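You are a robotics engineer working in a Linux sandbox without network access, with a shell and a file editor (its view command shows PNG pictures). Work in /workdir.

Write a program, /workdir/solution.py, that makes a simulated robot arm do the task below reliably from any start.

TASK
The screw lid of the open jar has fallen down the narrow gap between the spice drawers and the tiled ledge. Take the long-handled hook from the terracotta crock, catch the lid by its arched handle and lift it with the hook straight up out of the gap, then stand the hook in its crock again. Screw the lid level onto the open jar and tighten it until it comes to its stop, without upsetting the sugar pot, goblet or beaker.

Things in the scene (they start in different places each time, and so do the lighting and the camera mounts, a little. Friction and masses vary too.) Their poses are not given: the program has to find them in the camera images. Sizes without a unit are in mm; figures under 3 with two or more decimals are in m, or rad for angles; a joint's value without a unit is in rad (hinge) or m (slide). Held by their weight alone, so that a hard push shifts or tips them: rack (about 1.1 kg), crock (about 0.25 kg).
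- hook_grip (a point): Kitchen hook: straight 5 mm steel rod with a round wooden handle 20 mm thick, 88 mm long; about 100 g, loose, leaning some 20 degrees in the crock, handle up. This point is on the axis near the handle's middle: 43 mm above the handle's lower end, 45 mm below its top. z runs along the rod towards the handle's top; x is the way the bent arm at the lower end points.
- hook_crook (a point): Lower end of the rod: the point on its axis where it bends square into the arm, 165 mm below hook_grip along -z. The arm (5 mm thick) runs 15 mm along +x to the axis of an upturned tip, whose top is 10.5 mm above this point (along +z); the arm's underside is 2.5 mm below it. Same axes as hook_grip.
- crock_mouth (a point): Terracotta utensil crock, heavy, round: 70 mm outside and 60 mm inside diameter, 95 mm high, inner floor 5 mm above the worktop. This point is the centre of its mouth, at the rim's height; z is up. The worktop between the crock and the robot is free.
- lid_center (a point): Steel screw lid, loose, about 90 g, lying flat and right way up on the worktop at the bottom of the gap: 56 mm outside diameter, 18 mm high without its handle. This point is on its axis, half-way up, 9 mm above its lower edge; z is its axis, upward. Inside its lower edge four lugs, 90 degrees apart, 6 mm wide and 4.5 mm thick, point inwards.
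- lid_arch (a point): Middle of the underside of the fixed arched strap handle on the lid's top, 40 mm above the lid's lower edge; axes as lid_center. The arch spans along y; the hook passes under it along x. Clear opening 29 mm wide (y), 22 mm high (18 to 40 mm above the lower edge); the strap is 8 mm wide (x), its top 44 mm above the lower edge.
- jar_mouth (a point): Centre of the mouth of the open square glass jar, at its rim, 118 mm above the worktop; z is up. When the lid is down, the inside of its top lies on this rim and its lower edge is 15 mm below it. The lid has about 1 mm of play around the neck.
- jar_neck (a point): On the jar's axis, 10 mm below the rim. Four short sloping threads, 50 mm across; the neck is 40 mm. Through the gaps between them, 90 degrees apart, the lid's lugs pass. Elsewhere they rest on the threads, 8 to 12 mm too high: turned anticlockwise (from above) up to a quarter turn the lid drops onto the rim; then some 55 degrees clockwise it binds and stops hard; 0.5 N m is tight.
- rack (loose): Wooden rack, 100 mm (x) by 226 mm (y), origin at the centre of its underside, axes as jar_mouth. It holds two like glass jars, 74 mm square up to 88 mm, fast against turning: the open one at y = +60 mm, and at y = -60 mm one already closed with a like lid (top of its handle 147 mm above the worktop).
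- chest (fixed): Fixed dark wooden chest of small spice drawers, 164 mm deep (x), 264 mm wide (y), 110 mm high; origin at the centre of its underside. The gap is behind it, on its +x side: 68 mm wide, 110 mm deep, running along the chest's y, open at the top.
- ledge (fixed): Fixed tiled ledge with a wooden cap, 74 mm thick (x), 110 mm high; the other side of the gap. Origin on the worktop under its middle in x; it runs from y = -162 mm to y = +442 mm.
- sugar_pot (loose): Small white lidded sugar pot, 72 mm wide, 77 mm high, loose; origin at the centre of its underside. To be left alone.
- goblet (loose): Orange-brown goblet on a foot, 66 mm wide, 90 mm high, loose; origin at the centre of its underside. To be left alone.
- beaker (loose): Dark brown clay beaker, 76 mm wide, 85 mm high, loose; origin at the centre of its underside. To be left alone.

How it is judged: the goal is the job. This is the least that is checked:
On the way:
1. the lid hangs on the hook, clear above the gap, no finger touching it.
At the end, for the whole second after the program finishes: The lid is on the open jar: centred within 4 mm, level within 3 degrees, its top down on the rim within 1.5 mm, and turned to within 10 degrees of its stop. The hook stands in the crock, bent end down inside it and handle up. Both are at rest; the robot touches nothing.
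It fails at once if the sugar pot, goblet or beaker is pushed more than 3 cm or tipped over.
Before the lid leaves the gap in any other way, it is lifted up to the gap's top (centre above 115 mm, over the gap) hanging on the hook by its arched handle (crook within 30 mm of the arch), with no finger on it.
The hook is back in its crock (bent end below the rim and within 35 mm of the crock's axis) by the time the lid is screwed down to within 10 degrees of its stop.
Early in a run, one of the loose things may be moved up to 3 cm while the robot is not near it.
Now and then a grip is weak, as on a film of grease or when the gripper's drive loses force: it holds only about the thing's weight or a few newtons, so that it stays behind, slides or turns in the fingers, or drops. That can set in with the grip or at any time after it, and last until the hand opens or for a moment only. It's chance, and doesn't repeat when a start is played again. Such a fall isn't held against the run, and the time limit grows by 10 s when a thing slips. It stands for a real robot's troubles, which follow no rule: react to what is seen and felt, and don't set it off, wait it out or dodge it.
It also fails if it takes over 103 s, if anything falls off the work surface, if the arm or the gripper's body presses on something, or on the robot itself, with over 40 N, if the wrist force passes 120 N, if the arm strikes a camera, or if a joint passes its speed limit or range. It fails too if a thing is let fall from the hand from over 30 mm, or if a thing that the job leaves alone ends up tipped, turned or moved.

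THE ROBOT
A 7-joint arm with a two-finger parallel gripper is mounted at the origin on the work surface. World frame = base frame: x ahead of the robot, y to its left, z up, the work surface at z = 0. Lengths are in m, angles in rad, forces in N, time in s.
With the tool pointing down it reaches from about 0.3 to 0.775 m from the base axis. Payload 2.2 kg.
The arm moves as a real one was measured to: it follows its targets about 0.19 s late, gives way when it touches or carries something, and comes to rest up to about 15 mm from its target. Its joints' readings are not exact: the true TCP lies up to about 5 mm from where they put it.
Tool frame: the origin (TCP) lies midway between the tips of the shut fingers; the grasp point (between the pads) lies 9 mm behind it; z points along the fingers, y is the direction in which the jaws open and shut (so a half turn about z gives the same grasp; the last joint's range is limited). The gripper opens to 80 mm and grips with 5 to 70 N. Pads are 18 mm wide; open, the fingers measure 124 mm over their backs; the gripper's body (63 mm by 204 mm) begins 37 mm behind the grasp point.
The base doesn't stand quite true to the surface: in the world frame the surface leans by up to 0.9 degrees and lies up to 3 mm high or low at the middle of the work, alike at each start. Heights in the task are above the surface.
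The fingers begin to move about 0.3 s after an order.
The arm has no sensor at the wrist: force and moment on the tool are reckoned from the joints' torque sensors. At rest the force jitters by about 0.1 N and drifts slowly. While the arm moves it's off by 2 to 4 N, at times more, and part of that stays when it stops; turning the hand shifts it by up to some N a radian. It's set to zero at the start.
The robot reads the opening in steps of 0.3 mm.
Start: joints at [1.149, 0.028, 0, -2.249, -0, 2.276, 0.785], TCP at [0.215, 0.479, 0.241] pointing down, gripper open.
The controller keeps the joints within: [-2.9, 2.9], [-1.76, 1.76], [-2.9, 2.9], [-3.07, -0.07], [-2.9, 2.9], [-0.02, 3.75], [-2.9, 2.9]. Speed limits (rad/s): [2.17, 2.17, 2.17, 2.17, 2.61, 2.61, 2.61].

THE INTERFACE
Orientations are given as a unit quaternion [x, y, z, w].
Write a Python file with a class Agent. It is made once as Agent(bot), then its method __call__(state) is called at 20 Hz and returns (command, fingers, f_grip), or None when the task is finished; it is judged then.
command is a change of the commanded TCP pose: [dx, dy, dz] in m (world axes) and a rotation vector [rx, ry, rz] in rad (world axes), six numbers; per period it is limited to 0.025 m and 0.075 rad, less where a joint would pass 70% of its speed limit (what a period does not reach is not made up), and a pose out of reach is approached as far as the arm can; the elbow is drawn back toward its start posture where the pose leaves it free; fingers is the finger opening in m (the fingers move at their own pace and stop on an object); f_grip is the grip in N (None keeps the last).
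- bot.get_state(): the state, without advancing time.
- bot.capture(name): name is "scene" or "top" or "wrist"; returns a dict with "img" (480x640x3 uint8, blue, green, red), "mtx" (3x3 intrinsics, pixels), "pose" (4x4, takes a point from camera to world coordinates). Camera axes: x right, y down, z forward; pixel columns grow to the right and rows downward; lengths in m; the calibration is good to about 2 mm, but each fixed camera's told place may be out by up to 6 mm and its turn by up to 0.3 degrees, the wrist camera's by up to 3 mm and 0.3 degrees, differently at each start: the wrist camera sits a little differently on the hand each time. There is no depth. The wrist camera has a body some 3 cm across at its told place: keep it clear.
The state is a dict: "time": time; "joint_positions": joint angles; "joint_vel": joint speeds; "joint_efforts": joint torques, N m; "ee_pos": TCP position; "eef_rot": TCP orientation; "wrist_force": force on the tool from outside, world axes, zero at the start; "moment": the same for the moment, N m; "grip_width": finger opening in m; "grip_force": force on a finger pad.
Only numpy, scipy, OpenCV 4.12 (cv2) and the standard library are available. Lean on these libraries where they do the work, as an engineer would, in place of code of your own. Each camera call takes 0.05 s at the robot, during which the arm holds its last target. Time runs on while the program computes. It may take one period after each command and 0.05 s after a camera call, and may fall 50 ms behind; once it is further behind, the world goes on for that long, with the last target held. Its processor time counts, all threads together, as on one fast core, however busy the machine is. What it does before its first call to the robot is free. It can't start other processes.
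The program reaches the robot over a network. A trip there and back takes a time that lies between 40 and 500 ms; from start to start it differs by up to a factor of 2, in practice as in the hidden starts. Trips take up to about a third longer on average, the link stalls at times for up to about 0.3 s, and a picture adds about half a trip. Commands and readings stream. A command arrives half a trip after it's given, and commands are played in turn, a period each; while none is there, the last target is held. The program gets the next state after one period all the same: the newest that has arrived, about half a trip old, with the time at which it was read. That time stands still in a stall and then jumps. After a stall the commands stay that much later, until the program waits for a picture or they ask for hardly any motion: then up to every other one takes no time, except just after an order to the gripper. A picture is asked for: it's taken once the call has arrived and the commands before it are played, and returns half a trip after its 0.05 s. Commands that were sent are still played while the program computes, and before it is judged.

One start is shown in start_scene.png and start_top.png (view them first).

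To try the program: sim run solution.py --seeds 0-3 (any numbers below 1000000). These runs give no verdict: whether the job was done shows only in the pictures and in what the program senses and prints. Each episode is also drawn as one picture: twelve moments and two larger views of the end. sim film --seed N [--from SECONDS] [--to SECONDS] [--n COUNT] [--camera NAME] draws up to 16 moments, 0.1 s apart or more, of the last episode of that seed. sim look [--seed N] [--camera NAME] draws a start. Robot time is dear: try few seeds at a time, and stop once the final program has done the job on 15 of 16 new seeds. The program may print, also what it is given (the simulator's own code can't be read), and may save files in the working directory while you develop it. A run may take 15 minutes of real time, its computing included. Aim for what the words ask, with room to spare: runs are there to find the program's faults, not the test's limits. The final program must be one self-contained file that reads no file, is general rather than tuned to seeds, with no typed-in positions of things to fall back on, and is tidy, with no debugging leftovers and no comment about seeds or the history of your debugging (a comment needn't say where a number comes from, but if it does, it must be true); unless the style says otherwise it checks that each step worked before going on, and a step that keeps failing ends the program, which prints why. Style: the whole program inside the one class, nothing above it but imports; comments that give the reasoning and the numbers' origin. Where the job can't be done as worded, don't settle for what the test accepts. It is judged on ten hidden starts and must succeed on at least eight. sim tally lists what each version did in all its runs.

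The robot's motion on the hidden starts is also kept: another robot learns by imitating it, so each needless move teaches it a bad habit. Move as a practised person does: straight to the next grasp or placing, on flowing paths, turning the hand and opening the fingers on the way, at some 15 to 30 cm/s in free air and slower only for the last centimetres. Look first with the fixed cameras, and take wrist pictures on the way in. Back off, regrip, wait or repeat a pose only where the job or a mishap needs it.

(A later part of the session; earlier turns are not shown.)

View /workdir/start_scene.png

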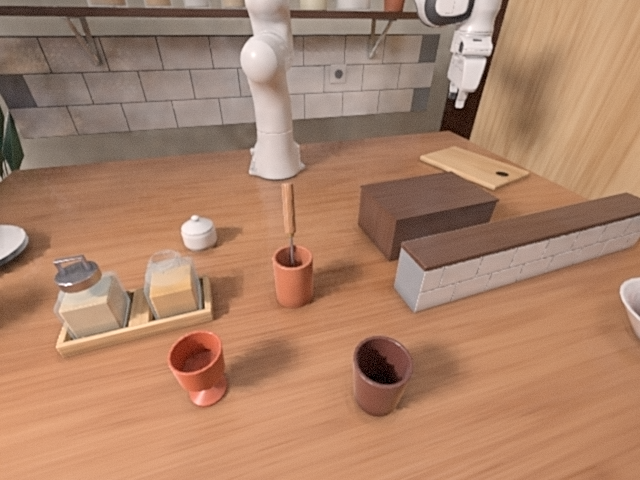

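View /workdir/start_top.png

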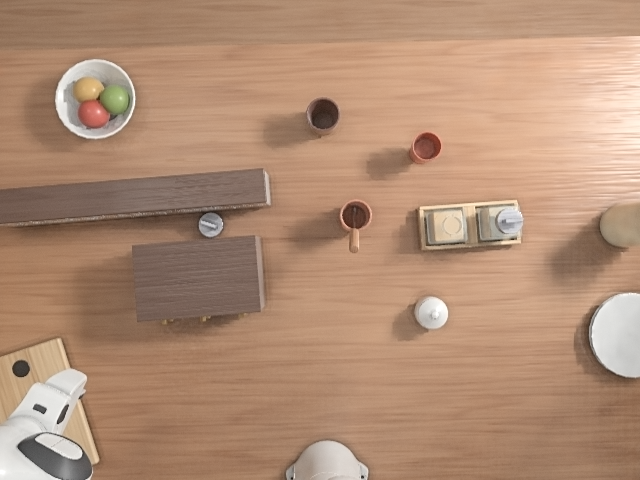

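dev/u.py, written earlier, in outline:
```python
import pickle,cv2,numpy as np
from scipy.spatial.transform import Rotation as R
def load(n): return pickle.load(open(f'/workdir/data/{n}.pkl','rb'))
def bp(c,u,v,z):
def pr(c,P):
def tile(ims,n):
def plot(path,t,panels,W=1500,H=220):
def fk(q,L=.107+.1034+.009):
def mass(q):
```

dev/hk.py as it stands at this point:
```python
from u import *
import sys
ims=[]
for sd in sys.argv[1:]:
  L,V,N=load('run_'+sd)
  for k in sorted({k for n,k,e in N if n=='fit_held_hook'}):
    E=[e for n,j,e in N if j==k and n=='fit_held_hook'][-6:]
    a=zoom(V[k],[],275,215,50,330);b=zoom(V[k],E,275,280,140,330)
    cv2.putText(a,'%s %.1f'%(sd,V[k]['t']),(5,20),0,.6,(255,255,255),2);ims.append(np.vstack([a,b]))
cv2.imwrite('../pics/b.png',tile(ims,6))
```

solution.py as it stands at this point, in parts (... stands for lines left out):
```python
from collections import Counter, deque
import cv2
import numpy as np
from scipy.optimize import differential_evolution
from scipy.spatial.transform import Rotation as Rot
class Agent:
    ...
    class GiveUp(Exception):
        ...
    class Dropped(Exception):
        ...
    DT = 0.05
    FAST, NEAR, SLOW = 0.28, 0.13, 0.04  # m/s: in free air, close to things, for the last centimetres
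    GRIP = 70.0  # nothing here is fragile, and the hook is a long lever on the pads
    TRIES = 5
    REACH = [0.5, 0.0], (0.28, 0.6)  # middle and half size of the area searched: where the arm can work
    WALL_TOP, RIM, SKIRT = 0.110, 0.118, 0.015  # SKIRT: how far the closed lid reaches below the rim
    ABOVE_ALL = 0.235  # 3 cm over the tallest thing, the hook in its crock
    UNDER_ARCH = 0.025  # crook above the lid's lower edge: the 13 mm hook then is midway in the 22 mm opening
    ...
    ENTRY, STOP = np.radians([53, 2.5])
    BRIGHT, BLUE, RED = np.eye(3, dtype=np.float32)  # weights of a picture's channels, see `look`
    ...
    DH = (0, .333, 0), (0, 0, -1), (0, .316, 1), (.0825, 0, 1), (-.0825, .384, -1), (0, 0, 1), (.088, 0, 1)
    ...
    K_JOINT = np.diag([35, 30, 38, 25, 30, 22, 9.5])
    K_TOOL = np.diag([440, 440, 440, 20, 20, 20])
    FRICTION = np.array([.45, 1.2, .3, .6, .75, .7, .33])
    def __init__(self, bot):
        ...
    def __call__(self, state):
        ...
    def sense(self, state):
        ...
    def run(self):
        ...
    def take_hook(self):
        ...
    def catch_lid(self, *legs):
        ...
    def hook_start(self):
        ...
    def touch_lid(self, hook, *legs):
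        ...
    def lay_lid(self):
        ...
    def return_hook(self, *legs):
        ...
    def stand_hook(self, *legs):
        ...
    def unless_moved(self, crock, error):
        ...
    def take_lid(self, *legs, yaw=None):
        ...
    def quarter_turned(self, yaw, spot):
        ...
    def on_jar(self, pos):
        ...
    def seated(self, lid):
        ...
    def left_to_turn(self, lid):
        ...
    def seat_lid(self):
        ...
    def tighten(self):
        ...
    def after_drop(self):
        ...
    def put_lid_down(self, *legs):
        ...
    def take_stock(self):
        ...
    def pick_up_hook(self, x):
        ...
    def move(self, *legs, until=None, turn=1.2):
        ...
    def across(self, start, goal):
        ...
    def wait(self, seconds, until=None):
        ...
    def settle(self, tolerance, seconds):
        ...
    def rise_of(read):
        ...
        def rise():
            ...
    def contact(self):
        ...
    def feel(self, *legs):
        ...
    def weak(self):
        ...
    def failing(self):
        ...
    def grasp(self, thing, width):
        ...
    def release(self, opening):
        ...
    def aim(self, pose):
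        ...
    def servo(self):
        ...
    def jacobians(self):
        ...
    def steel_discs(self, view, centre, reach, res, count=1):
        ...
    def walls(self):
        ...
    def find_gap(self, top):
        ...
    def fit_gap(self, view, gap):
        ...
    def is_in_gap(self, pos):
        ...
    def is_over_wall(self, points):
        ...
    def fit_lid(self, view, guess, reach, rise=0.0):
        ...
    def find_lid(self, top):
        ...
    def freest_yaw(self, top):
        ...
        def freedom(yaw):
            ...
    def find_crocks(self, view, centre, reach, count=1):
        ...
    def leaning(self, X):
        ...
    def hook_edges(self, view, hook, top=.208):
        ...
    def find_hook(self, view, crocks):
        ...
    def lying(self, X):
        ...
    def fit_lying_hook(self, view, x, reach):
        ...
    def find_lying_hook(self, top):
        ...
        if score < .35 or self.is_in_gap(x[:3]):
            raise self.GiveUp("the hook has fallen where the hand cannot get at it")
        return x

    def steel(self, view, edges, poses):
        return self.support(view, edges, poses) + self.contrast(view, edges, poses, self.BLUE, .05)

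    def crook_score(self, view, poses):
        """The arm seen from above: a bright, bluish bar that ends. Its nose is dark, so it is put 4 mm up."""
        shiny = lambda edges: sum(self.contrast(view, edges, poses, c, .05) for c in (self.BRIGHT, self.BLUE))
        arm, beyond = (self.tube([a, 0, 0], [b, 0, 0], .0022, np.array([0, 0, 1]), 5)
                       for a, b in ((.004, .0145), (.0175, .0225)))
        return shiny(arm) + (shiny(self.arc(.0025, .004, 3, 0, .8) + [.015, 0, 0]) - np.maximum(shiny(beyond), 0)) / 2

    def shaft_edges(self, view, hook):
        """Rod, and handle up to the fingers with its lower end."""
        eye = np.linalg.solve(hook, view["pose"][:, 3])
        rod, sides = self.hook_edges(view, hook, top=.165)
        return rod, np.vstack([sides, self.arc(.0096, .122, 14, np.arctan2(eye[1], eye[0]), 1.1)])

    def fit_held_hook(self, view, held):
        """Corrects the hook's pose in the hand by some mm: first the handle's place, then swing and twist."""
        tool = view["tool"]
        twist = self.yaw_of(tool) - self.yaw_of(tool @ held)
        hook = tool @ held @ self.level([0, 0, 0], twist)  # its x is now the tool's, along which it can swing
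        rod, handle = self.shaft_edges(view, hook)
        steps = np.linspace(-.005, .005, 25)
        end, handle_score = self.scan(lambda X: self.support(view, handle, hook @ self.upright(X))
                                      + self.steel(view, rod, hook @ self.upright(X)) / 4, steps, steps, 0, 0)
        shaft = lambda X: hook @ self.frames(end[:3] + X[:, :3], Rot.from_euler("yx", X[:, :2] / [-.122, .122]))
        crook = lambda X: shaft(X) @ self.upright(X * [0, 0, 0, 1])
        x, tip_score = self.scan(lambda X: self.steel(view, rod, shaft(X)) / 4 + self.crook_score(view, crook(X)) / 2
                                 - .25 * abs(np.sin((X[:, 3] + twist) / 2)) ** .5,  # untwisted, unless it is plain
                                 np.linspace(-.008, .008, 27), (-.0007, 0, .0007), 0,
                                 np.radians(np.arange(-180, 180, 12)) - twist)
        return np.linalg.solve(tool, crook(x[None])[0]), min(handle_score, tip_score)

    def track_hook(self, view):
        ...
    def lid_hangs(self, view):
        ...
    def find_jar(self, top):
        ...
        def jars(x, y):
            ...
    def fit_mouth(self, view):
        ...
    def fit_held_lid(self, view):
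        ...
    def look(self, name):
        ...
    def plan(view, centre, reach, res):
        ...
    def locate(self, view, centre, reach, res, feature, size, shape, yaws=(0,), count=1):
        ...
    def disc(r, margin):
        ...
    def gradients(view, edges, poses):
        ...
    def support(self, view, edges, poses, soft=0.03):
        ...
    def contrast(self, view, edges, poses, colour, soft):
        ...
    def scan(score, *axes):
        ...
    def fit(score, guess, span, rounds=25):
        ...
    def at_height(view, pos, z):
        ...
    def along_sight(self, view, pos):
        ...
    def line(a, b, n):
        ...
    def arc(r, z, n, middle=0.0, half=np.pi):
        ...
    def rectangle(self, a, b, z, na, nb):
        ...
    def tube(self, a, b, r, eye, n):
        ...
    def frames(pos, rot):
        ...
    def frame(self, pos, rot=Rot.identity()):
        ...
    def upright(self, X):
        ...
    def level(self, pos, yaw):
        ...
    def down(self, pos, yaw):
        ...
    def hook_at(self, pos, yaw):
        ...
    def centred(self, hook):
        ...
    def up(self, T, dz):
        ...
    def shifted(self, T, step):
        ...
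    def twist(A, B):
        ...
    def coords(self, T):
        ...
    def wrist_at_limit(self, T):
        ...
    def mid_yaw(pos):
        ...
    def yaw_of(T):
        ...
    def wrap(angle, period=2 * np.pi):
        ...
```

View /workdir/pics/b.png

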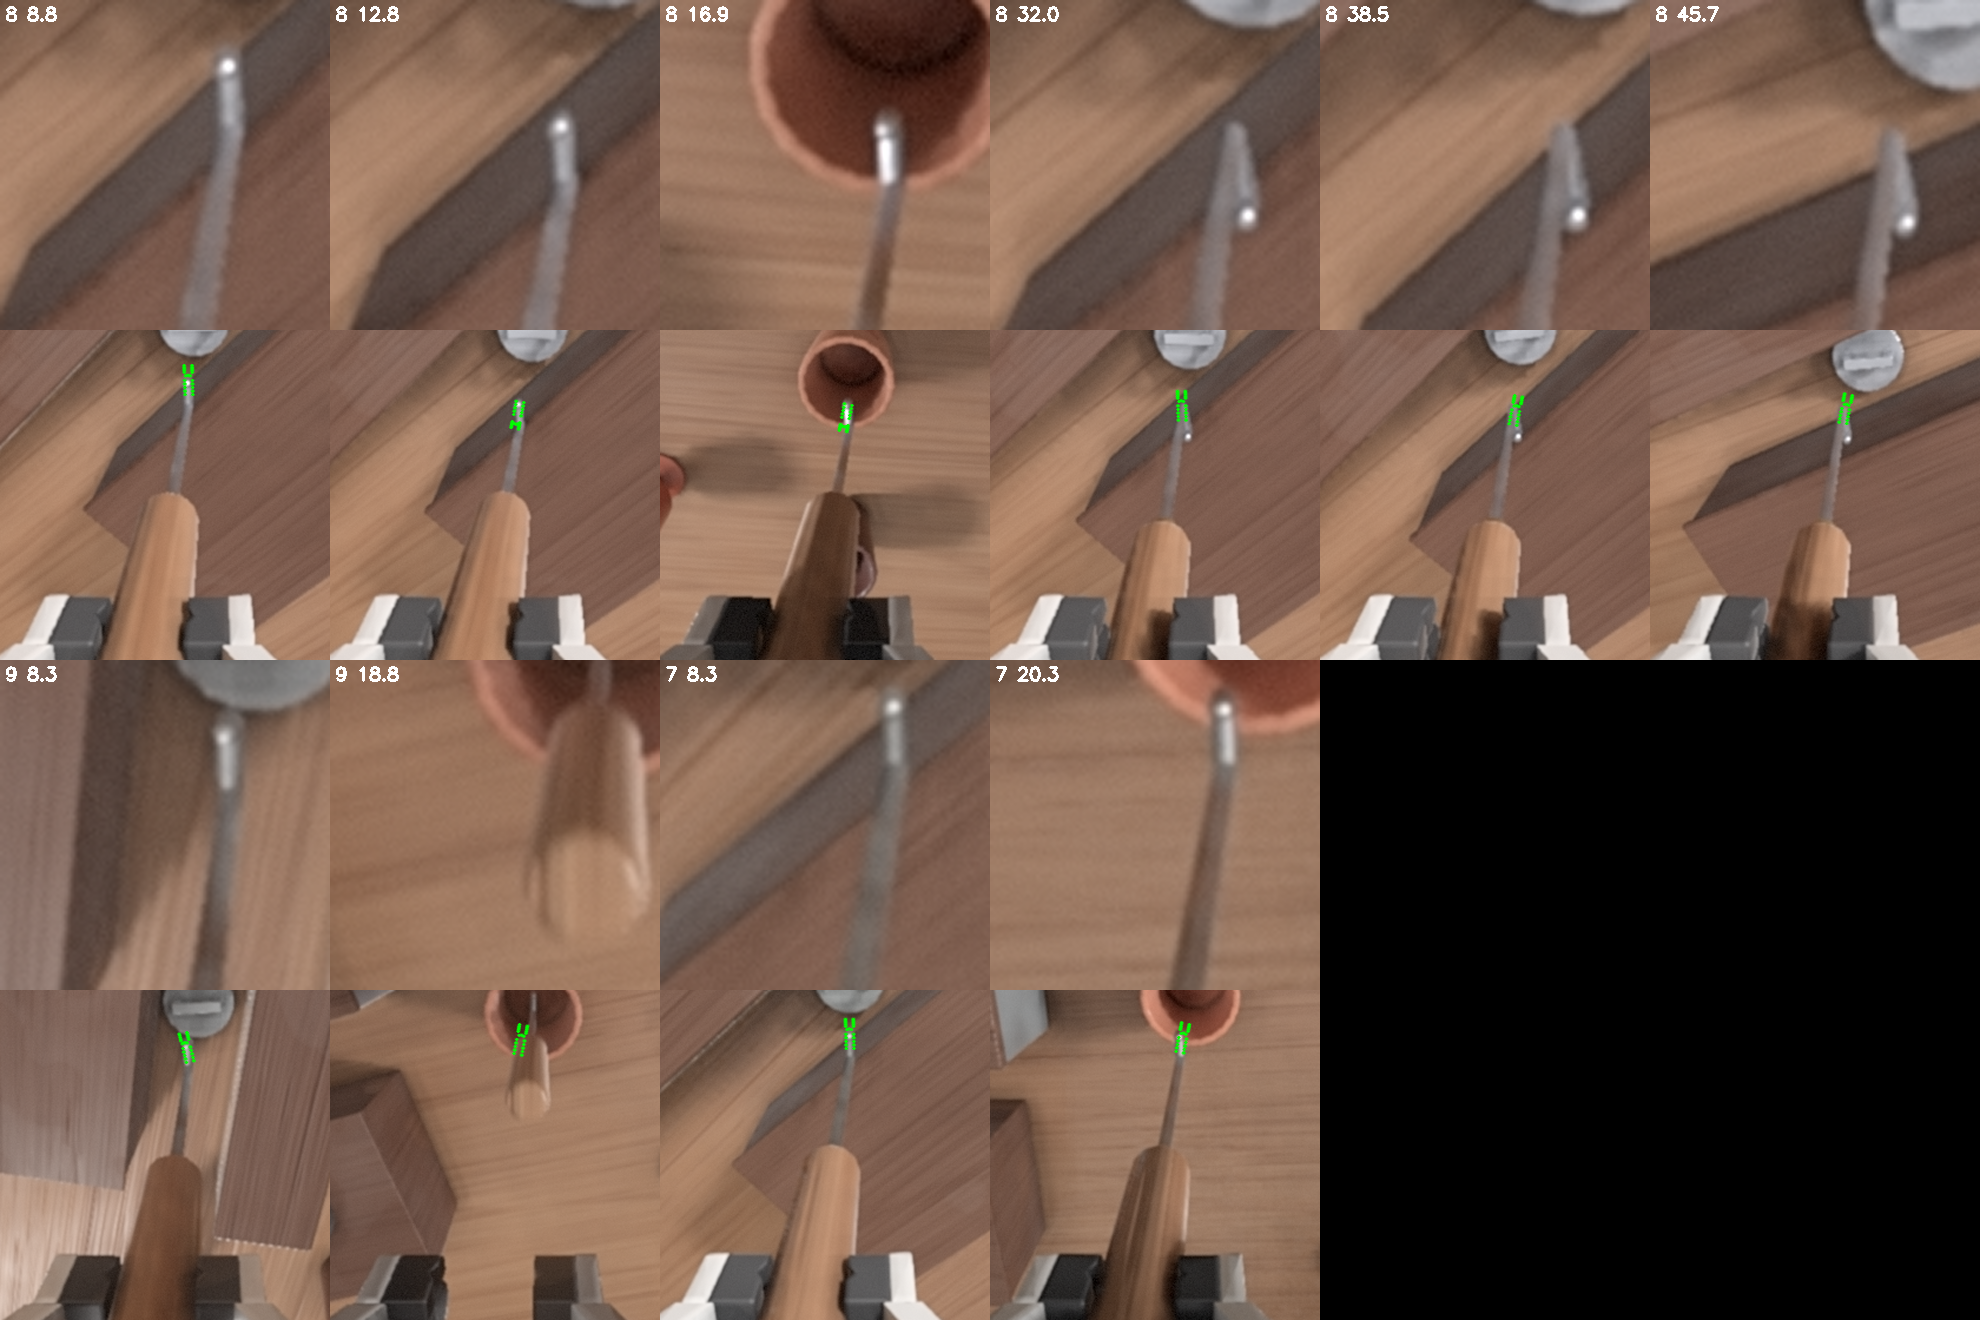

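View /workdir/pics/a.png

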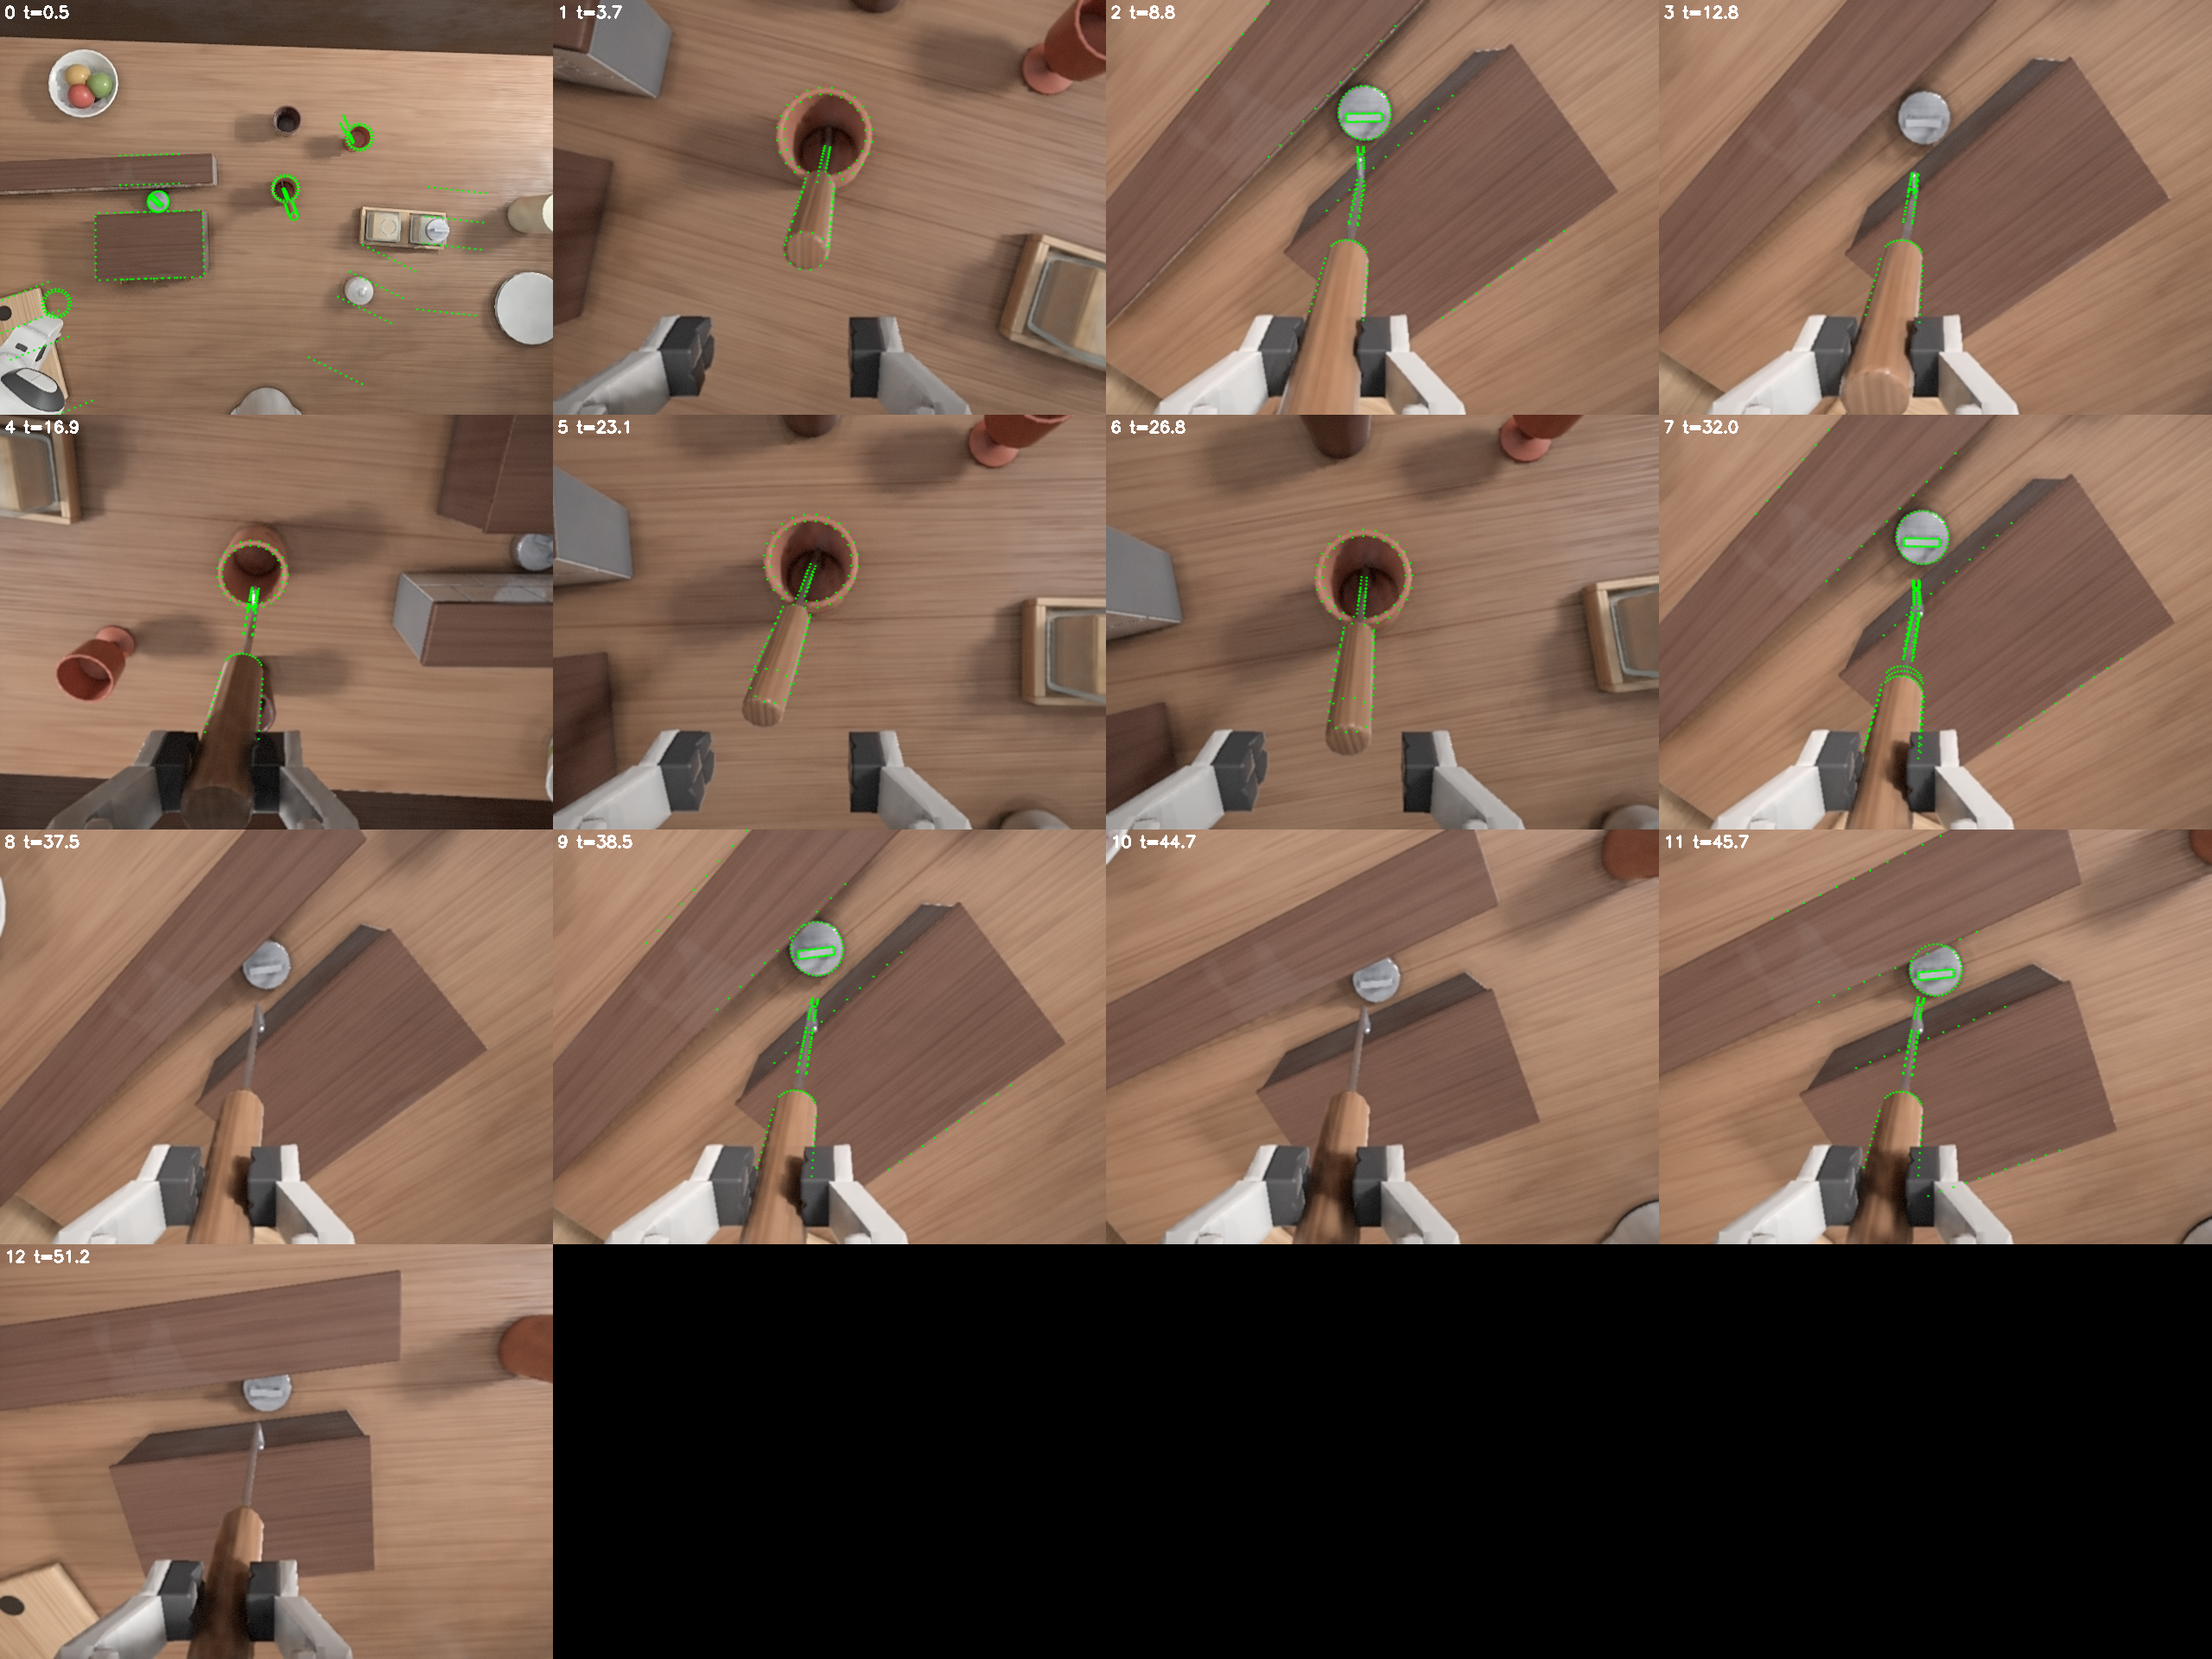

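```bash
cd /workdir/dev && cp ../data/run_8.pkl ../data/drops/b8.pkl && cp ../data/run_9.pkl ../data/drops/b9.pkl && ls ../data ../data/drops | tr '\n' ' '; cat > hs.py <<'P'
from u import *
import glob,os,zlib
S=[];seen=set()
for f in sorted(glob.glob('../data/run_*.pkl')+glob.glob('../data/drops/*.pkl')):
    try: L,V,N=pickle.load(open(f,'rb'))
    except Exception as e: print(f,e);continue
    for k,v in enumerate(V):
        h=v.get('held')
        if h is None or v.get('tool') is None or h[2,3]<.1: continue
        if not any(j==k and 'held_hook' in n for n,j,e in N): continue
        c=zlib.crc32(v['img'].tobytes())
        if c in seen: continue
        seen.add(c);S.append((os.path.basename(f)[:-4]+' %.1f'%v['t'],v,L[:1]))
pickle.dump(S,open('../data/heldset.pkl','wb'));print(len(S))
ims=[]
for n,v,_ in S:
    p=pr(v,(v['tool']@v['held']@[.008,0,0,1])[:3]);a=zoom(v,[],p[0],p[1],35,200);cv2.putText(a,'%d %s'%(len(ims),n),(3,14),0,.45,(255,255,255),1);ims.append(a)
cv2.imwrite('../pics/b.png',tile(ims,9))
P
python3 hs.py
```

View /workdir/pics/b.png

```text
../data: drops ex1.pkl id_a.pkl run_0.pkl run_1.pkl run_10.pkl run_11.pkl run_12.pkl run_13.pkl run_14.pkl run_15.pkl run_16.pkl run_2.pkl run_3.pkl run_4.pkl run_5.pkl run_6.pkl run_7.pkl run_8.pkl run_9.pkl start_0.pkl start_1.pkl start_10.pkl start_11.pkl start_12.pkl start_13.pkl start_14.pkl start_15.pkl start_16.pkl start_17.pkl start_18.pkl start_19.pkl start_2.pkl start_3.pkl start_4.pkl start_5.pkl start_6.pkl start_7.pkl start_8.pkl start_9.pkl  ../data/drops: a10.pkl a11.pkl a12.pkl a13.pkl a6.pkl a7.pkl a8.pkl a9.pkl b8.pkl b9.pkl 35
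```

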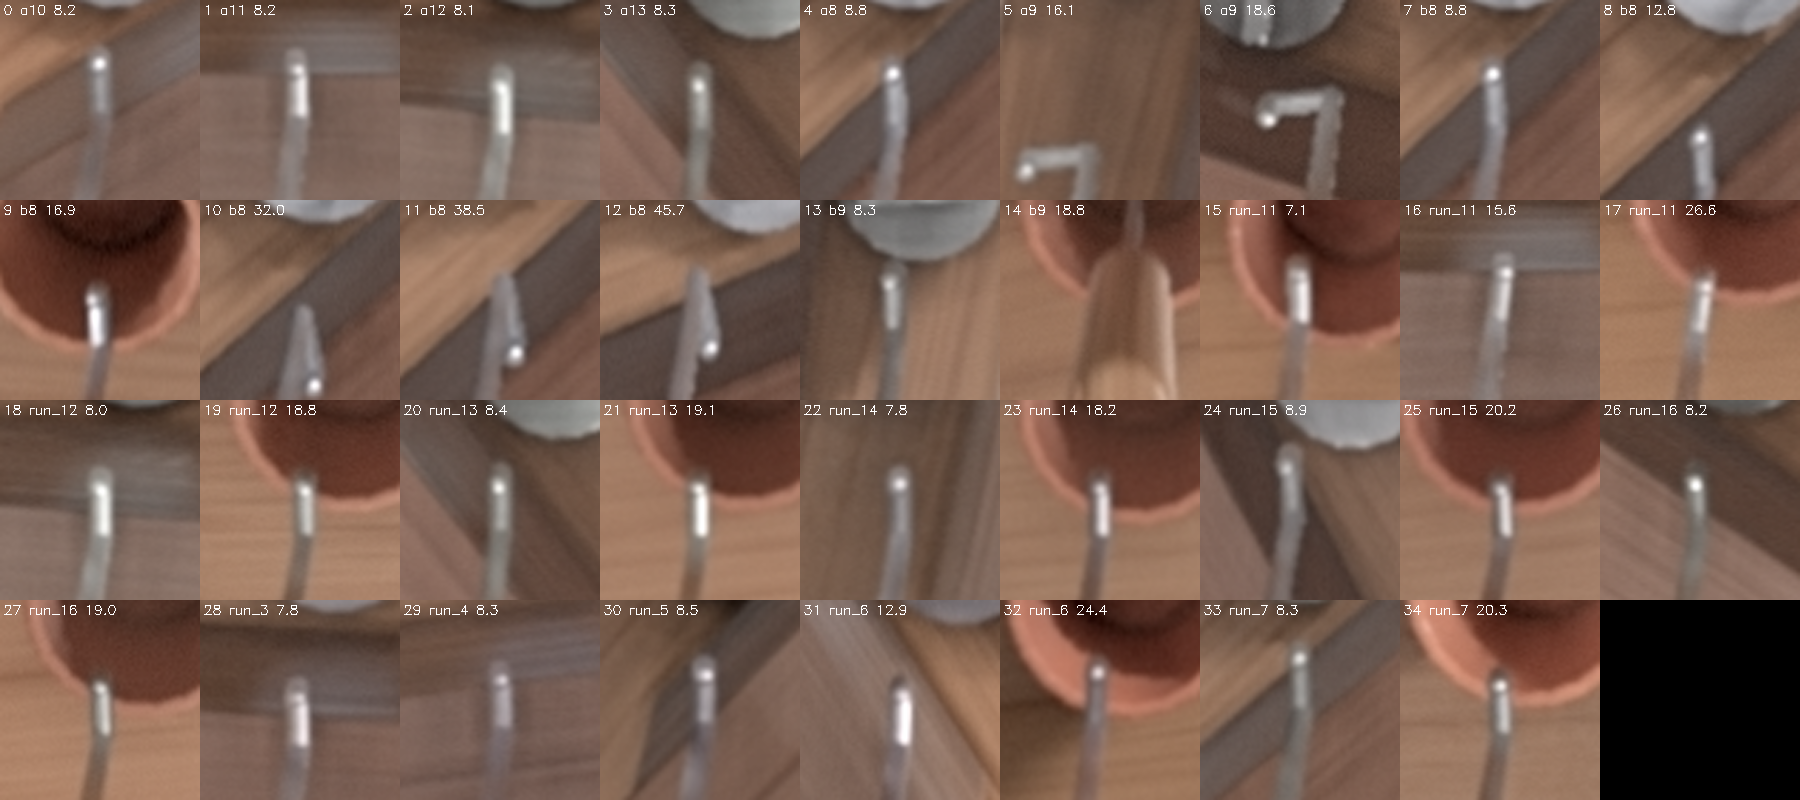

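```bash
cd /workdir && python3 - <<'P'
s=open('solution.py').read()
a=s.index('    def crook_score'); b=s.index('    def shaft_edges')
s=s[:a]+'''    def crook_score(self, view, poses):
        """The arm seen from above: a bright, bluish bar that ends at the tip, whose round top always glints."""
        shiny = lambda edges: sum(self.contrast(view, edges, poses, c, .05) for c in (self.BRIGHT, self.BLUE))
        arm, beyond = (self.tube([a, 0, 0], [b, 0, 0], .0022, np.array([0, 0, 1]), 5)
                       for a, b in ((.004, .0145), (.0175, .0225)))
        glint = self.contrast(view, self.arc(.0013, .009, 8) + [.015, 0, 0], poses, self.BRIGHT, .1)
        return shiny(arm) - np.maximum(shiny(beyond), 0) / 2 + 2 * glint

'''+s[b:]
open('dev/try.py','w').write(s)
P
cd dev; cat > t10.py <<'P'
from u import *
import sys,time
class B:
    def capture(s,n): return dict(s.v)
    def get_state(s): return s.st
S=pickle.load(open('../data/heldset.pkl','rb'));res={}
for f in sys.argv[1:]:
    g={};exec(open(f).read(),g);ims=[]
    for i,(n,v,L) in enumerate(S):
        b=B();b.v=v;b.st=L[0][0];a=g['Agent'](b);a.ref=np.eye(4);a.mount=np.linalg.solve(v['tool'],v['pose'])
        h=v['held'].copy()
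        if i in(8,9): h=S[7][1]['held'].copy()
        a.held=h;view=a.look('wrist');sc=[];F=a.fit_held_hook
        def ff(*x):
            r=F(*x);sc.append('%.2f'%r[1]);return r
        a.fit_held_hook=ff;t=time.process_time();r=a.track_hook(view);t=time.process_time()-t
        res.setdefault(i,[]).append('%s %s tw %5.0f %-10s %.2f'%(int(r),np.array2string(a.held[:3,3]*1000,formatter={'float':lambda x:'%6.1f'%x}),np.degrees(a.yaw_of(a.held)),' '.join(sc),t))
        T=v['tool']@a.held;E=np.vstack([a.line([0,0,.03],[0,0,0],6),a.line([0,0,0],[.015,0,0],4),a.line([.015,0,.009],[.015,0,.0091],1)])@T[:3,:3].T+T[:3,3]
        p=pr(v,(T@[.008,0,0,1])[:3]);im=zoom(v,[E],p[0],p[1],35,200);cv2.putText(im,'%d %s'%(i,n),(3,14),0,.45,(255,255,255),1);ims.append(im)
for i in res: print('%2d'%i,' | '.join(res[i]))
cv2.imwrite('../pics/b.png',tile(ims,9))
P
python3 t10.py ../solution.py try.py
```

View /workdir/pics/b.png

```text
 0 0 [   4.1    0.1  171.4] tw     0 0.95       0.05 | 0 [   4.1    0.1  171.4] tw     0 0.95       0.05
 1 0 [   0.2    0.0  170.4] tw     0 0.86       0.05 | 0 [   2.7    0.0  170.4] tw     0 0.86       0.05
 2 0 [  -4.2    0.3  170.5] tw    12 0.98       0.05 | 0 [ -10.4   -0.4  170.5] tw    12 1.00       0.05
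 3 0 [  -0.1    0.4  171.2] tw     0 1.04       0.05 | 0 [  -1.3    0.4  171.2] tw     0 1.04       0.05
 4 0 [   2.4   -1.1  169.8] tw    -0 0.98       0.05 | 0 [   1.7   -1.1  169.8] tw    -0 0.98       0.05
 5 0 [  -5.8   -0.2  174.2] tw   -96 0.86       0.05 | 0 [  -5.8   -0.2  174.2] tw   -96 0.86       0.05
 6 0 [  -9.4   -1.5  174.2] tw   -80 0.93       0.05 | 0 [  -7.5   -0.8  174.2] tw   -92 0.93       0.05
 7 0 [   2.5   -1.2  169.8] tw    -0 0.98       0.05 | 0 [   1.9   -1.2  169.8] tw    -0 0.98       0.05
 8 0 [  -9.6   -0.3  169.8] tw    -0 0.97       0.05 | 0 [  -9.6   -0.3  169.8] tw    -0 0.97       0.05
 9 0 [  -9.2   -0.8  169.8] tw   -12 0.92       0.05 | 0 [  -9.2   -0.1  169.8] tw   -12 0.92       0.05
10 0 [ -11.2    0.7  165.0] tw    -0 0.63 0.87  0.20 | 0 [ -29.8   -1.0  168.9] tw    24 0.63 0.79  0.18
11 0 [ -13.9    0.0  165.0] tw    12 0.82       0.05 | 0 [ -11.4    0.0  165.0] tw    12 0.87       0.05
12 0 [ -12.9    0.0  165.0] tw    12 0.91       0.05 | 0 [ -12.3    0.0  165.0] tw    12 0.91       0.05
13 0 [  -1.6    0.4  170.1] tw   -12 0.91       0.05 | 0 [  -0.4    0.4  170.1] tw   -12 0.91       0.05
14 0 [   3.1   -3.0  170.0] tw    12 0.27 0.26  0.19 | 0 [   3.7   -3.0  170.0] tw    12 0.27 0.25  0.18
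15 0 [   2.6   -0.0  170.3] tw     0 0.90       0.05 | 0 [   1.4   -0.0  170.3] tw     0 0.90       0.05
16 0 [   1.6    0.2  170.8] tw    -0 0.88       0.05 | 0 [   0.4    0.9  170.8] tw    -0 0.88       0.05
17 0 [  -0.0    0.5  170.8] tw    -0 0.97       0.05 | 0 [   1.2   -0.9  170.8] tw    12 0.97       0.05
18 0 [   0.3    0.4  170.4] tw     0 0.99       0.05 | 0 [ -10.7   -0.3  170.4] tw    12 0.99       0.05
19 0 [   0.1    1.1  170.4] tw     0 0.97       0.05 | 0 [  -1.1    1.1  170.4] tw     0 0.97       0.05
20 0 [  -0.2    0.5  170.9] tw     0 1.03       0.05 | 0 [  -2.1    0.5  170.9] tw     0 1.03       0.05
21 0 [  -2.5    0.1  171.0] tw     0 0.95       0.05 | 0 [  -1.3    0.8  170.9] tw     0 0.95       0.05
22 0 [  -0.9    0.6  171.1] tw    -0 0.89       0.05 | 0 [  -0.9    0.6  171.1] tw    -0 0.89       0.05
23 0 [  -1.6    0.4  171.1] tw    -0 0.90       0.05 | 0 [  -2.2    0.4  171.1] tw    -0 0.90       0.05
24 0 [   6.5   -2.6  170.0] tw     0 1.04       0.05 | 0 [   4.7   -2.6  170.0] tw     0 1.04       0.04
25 0 [   5.9   -2.3  170.0] tw     0 0.88       0.05 | 0 [   5.3   -2.3  170.0] tw     0 0.88       0.05
26 0 [   0.3    0.2  170.9] tw     0 1.04       0.05 | 0 [  -1.5    0.2  170.9] tw     0 1.04       0.05
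27 0 [  -2.2    0.5  171.0] tw     0 0.92       0.05 | 0 [  -0.9    0.5  170.9] tw     0 0.92       0.05
28 0 [  -3.6   -1.3  170.7] tw    -0 0.95       0.05 | 0 [  -4.8   -0.6  170.7] tw    -0 0.95       0.05
29 0 [   1.5    0.6  170.7] tw    -0 0.87       0.05 | 0 [   0.9    1.3  170.7] tw    -0 0.87       0.05
30 0 [   2.8    0.8  170.1] tw     0 0.94       0.05 | 0 [   2.2   -0.6  170.1] tw    12 0.94       0.05
31 0 [  -7.8   -0.7  170.3] tw    -1 0.95       0.05 | 0 [  -6.0   -0.7  170.3] tw    -1 0.95       0.05
32 0 [  -4.1   -0.8  170.4] tw    -1 0.85       0.05 | 0 [  -4.7   -0.8  170.4] tw    -1 0.85       0.05
33 0 [   5.8   -0.5  171.0] tw     0 0.88       0.05 | 0 [   5.8   -0.5  171.0] tw     0 0.88       0.04
34 0 [   3.7   -1.7  171.0] tw    12 0.81       0.05 | 0 [   5.6   -2.4  171.0] tw    12 0.81       0.05
```

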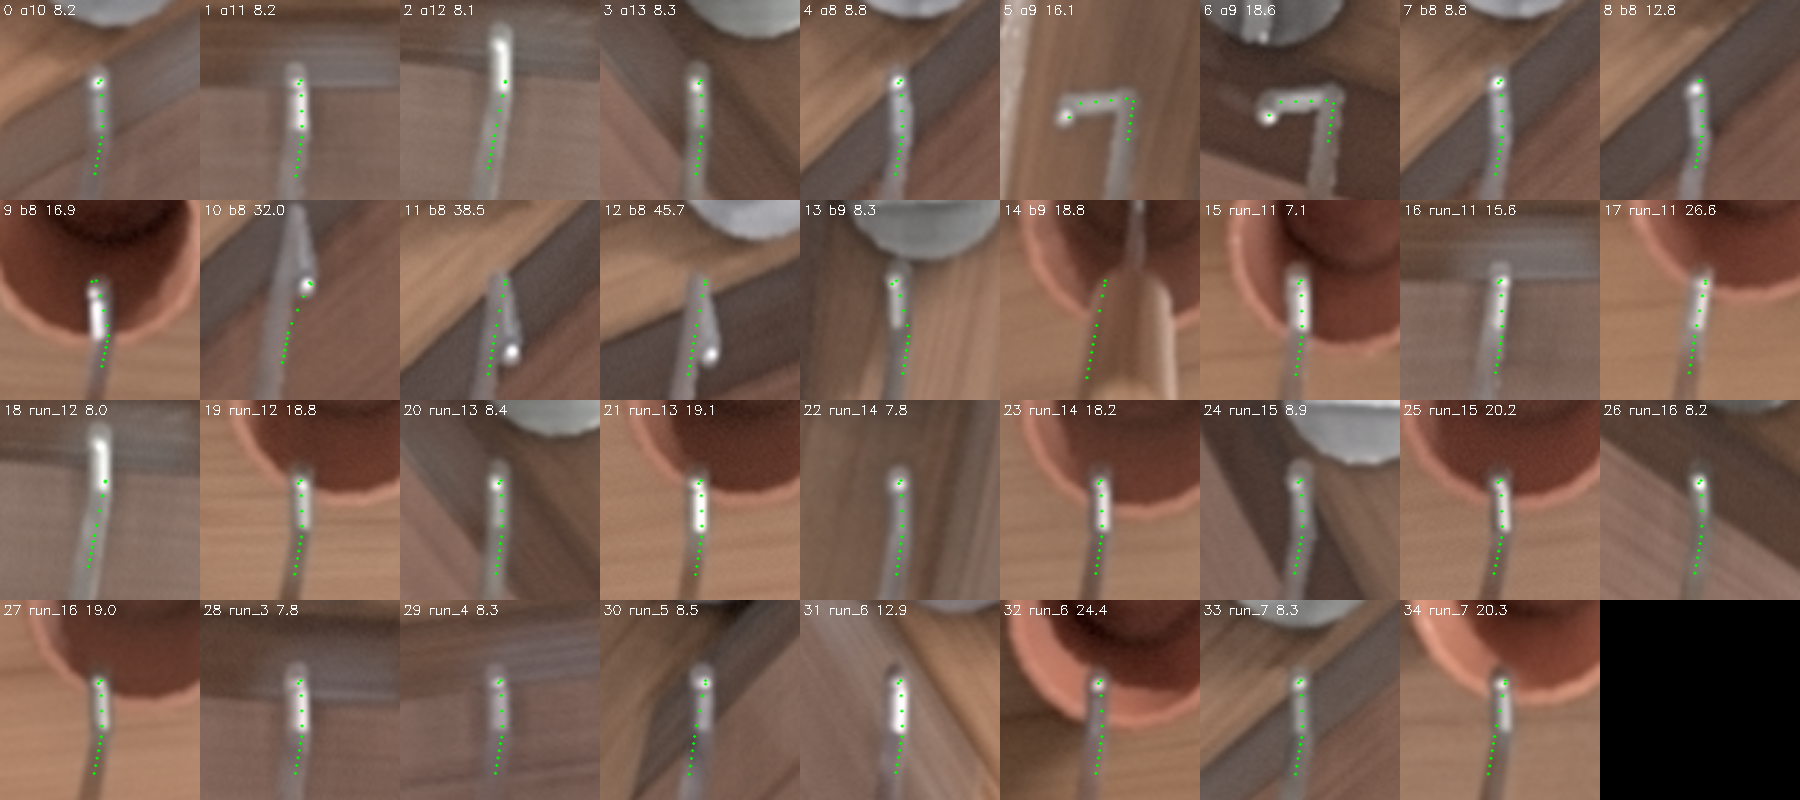

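```bash
cd /workdir && python3 - <<'P'
s=open('dev/try.py').read()
s=s.replace("self.arc(.0013, .009, 8) + [.015, 0, 0]","self.arc(.0013, .009, 5, 0, 1.5) + [.015, 0, 0]")
s=s.replace("np.linspace(-.008, .008, 27), (-.0007, 0, .0007), 0,","np.linspace(-.018, .018, 51), (-.0007, 0, .0007), 0,")
s=s.replace("- .25 * abs(np.sin((X[:, 3] + twist) / 2)) ** .5,","- .25 * abs(np.sin((X[:, 3] + twist) / 2)) ** .5 - 400 * X[:, 0] ** 2,")
open('dev/try.py','w').write(s)
P
cd dev; python3 t10.py ../solution.py try.py
```

View /workdir/pics/b.png

```text
 0 0 [   4.1    0.1  171.4] tw     0 0.95       0.08 | 0 [   4.1    0.1  171.4] tw     0 0.95       0.11
 1 0 [   0.2    0.0  170.4] tw     0 0.86       0.08 | 0 [   2.2    0.0  170.4] tw     0 0.86       0.12
 2 0 [  -4.2    0.3  170.5] tw    12 0.98       0.08 | 0 [  -0.6   -0.4  170.5] tw    12 1.00       0.12
 3 0 [  -0.1    0.4  171.2] tw     0 1.04       0.09 | 0 [  -0.9    0.4  171.2] tw     0 1.04       0.12
 4 0 [   2.4   -1.1  169.8] tw    -0 0.98       0.09 | 0 [   2.3   -1.1  169.8] tw    -0 0.98       0.12
 5 0 [  -5.8   -0.2  174.2] tw   -96 0.86       0.08 | 0 [  -5.8   -0.2  174.2] tw   -96 0.86       0.12
 6 0 [  -9.4   -1.5  174.2] tw   -80 0.93       0.08 | 0 [  -7.9   -0.8  174.2] tw   -92 0.93       0.12
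 7 0 [   2.5   -1.2  169.8] tw    -0 0.98       0.08 | 0 [   1.7   -1.2  169.8] tw    -0 0.98       0.12
 8 0 [  -9.6   -0.3  169.8] tw    -0 0.97       0.08 | 0 [ -11.0   -0.3  169.8] tw    -0 0.97       0.12
 9 0 [  -9.2   -0.8  169.8] tw   -12 0.92       0.08 | 0 [ -12.0   -0.1  169.8] tw   -12 0.92       0.09
10 0 [ -11.2    0.7  165.0] tw    -0 0.63 0.87  0.32 | 0 [ -11.3   -0.4  169.0] tw    12 0.63 0.90  0.26
11 0 [ -13.9    0.0  165.0] tw    12 0.82       0.08 | 0 [   1.4    1.4  165.1] tw   168 0.88       0.08
12 0 [ -12.9    0.0  165.0] tw    12 0.91       0.08 | 0 [ -11.9    0.0  165.0] tw    12 0.91       0.08
13 0 [  -1.6    0.4  170.1] tw   -12 0.91       0.08 | 0 [   0.0    0.4  170.1] tw   -12 0.91       0.08
14 0 [   3.1   -3.0  170.0] tw    12 0.27 0.26  0.32 | 0 [   6.5   -1.9  163.9] tw    12 0.27 0.27  0.25
15 0 [   2.6   -0.0  170.3] tw     0 0.90       0.08 | 0 [   1.3   -0.0  170.3] tw     0 0.90       0.08
16 0 [   1.6    0.2  170.8] tw    -0 0.88       0.08 | 0 [   0.7    0.9  170.8] tw    -0 0.88       0.08
17 0 [  -0.0    0.5  170.8] tw    -0 0.97       0.08 | 0 [   1.2   -0.9  170.8] tw    12 0.97       0.08
18 0 [   0.3    0.4  170.4] tw     0 0.99       0.08 | 0 [  -1.3   -0.3  170.4] tw    12 0.99       0.08
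19 0 [   0.1    1.1  170.4] tw     0 0.97       0.07 | 0 [  -0.5    1.1  170.4] tw     0 0.97       0.08
20 0 [  -0.2    0.5  170.9] tw     0 1.03       0.08 | 0 [  -1.8    0.5  170.9] tw     0 1.03       0.08
21 0 [  -2.5    0.1  171.0] tw     0 0.95       0.08 | 0 [  -1.4    0.8  170.9] tw     0 0.95       0.08
22 0 [  -0.9    0.6  171.1] tw    -0 0.89       0.08 | 0 [  -1.1    0.6  171.1] tw    -0 0.89       0.08
23 0 [  -1.6    0.4  171.1] tw    -0 0.90       0.06 | 0 [  -1.7    0.4  171.1] tw    -0 0.90       0.12
24 0 [   6.5   -2.6  170.0] tw     0 1.04       0.05 | 0 [   4.5   -2.6  170.0] tw     0 1.04       0.16
25 0 [   5.9   -2.3  170.0] tw     0 0.88       0.05 | 0 [   5.1   -2.3  170.0] tw     0 0.88       0.08
26 0 [   0.3    0.2  170.9] tw     0 1.04       0.05 | 0 [  -0.5    0.2  170.9] tw     0 1.04       0.08
27 0 [  -2.2    0.5  171.0] tw     0 0.92       0.05 | 0 [  -0.4    0.5  170.9] tw     0 0.92       0.08
28 0 [  -3.6   -1.3  170.7] tw    -0 0.95       0.05 | 0 [  -4.7   -0.6  170.7] tw    -0 0.95       0.08
29 0 [   1.5    0.6  170.7] tw    -0 0.87       0.05 | 0 [   0.6    1.3  170.7] tw    -0 0.87       0.08
30 0 [   2.8    0.8  170.1] tw     0 0.94       0.05 | 0 [   2.2   -0.6  170.1] tw    12 0.94       0.08
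31 0 [  -7.8   -0.7  170.3] tw    -1 0.95       0.05 | 0 [  -6.0   -0.7  170.3] tw    -1 0.95       0.08
32 0 [  -4.1   -0.8  170.4] tw    -1 0.85       0.05 | 0 [  -4.9   -0.8  170.4] tw    -1 0.85       0.08
33 0 [   5.8   -0.5  171.0] tw     0 0.88       0.05 | 0 [   5.9   -0.5  171.0] tw     0 0.88       0.08
34 0 [   3.7   -1.7  171.0] tw    12 0.81       0.05 | 0 [   5.7   -2.4  171.0] tw    12 0.81       0.08
```

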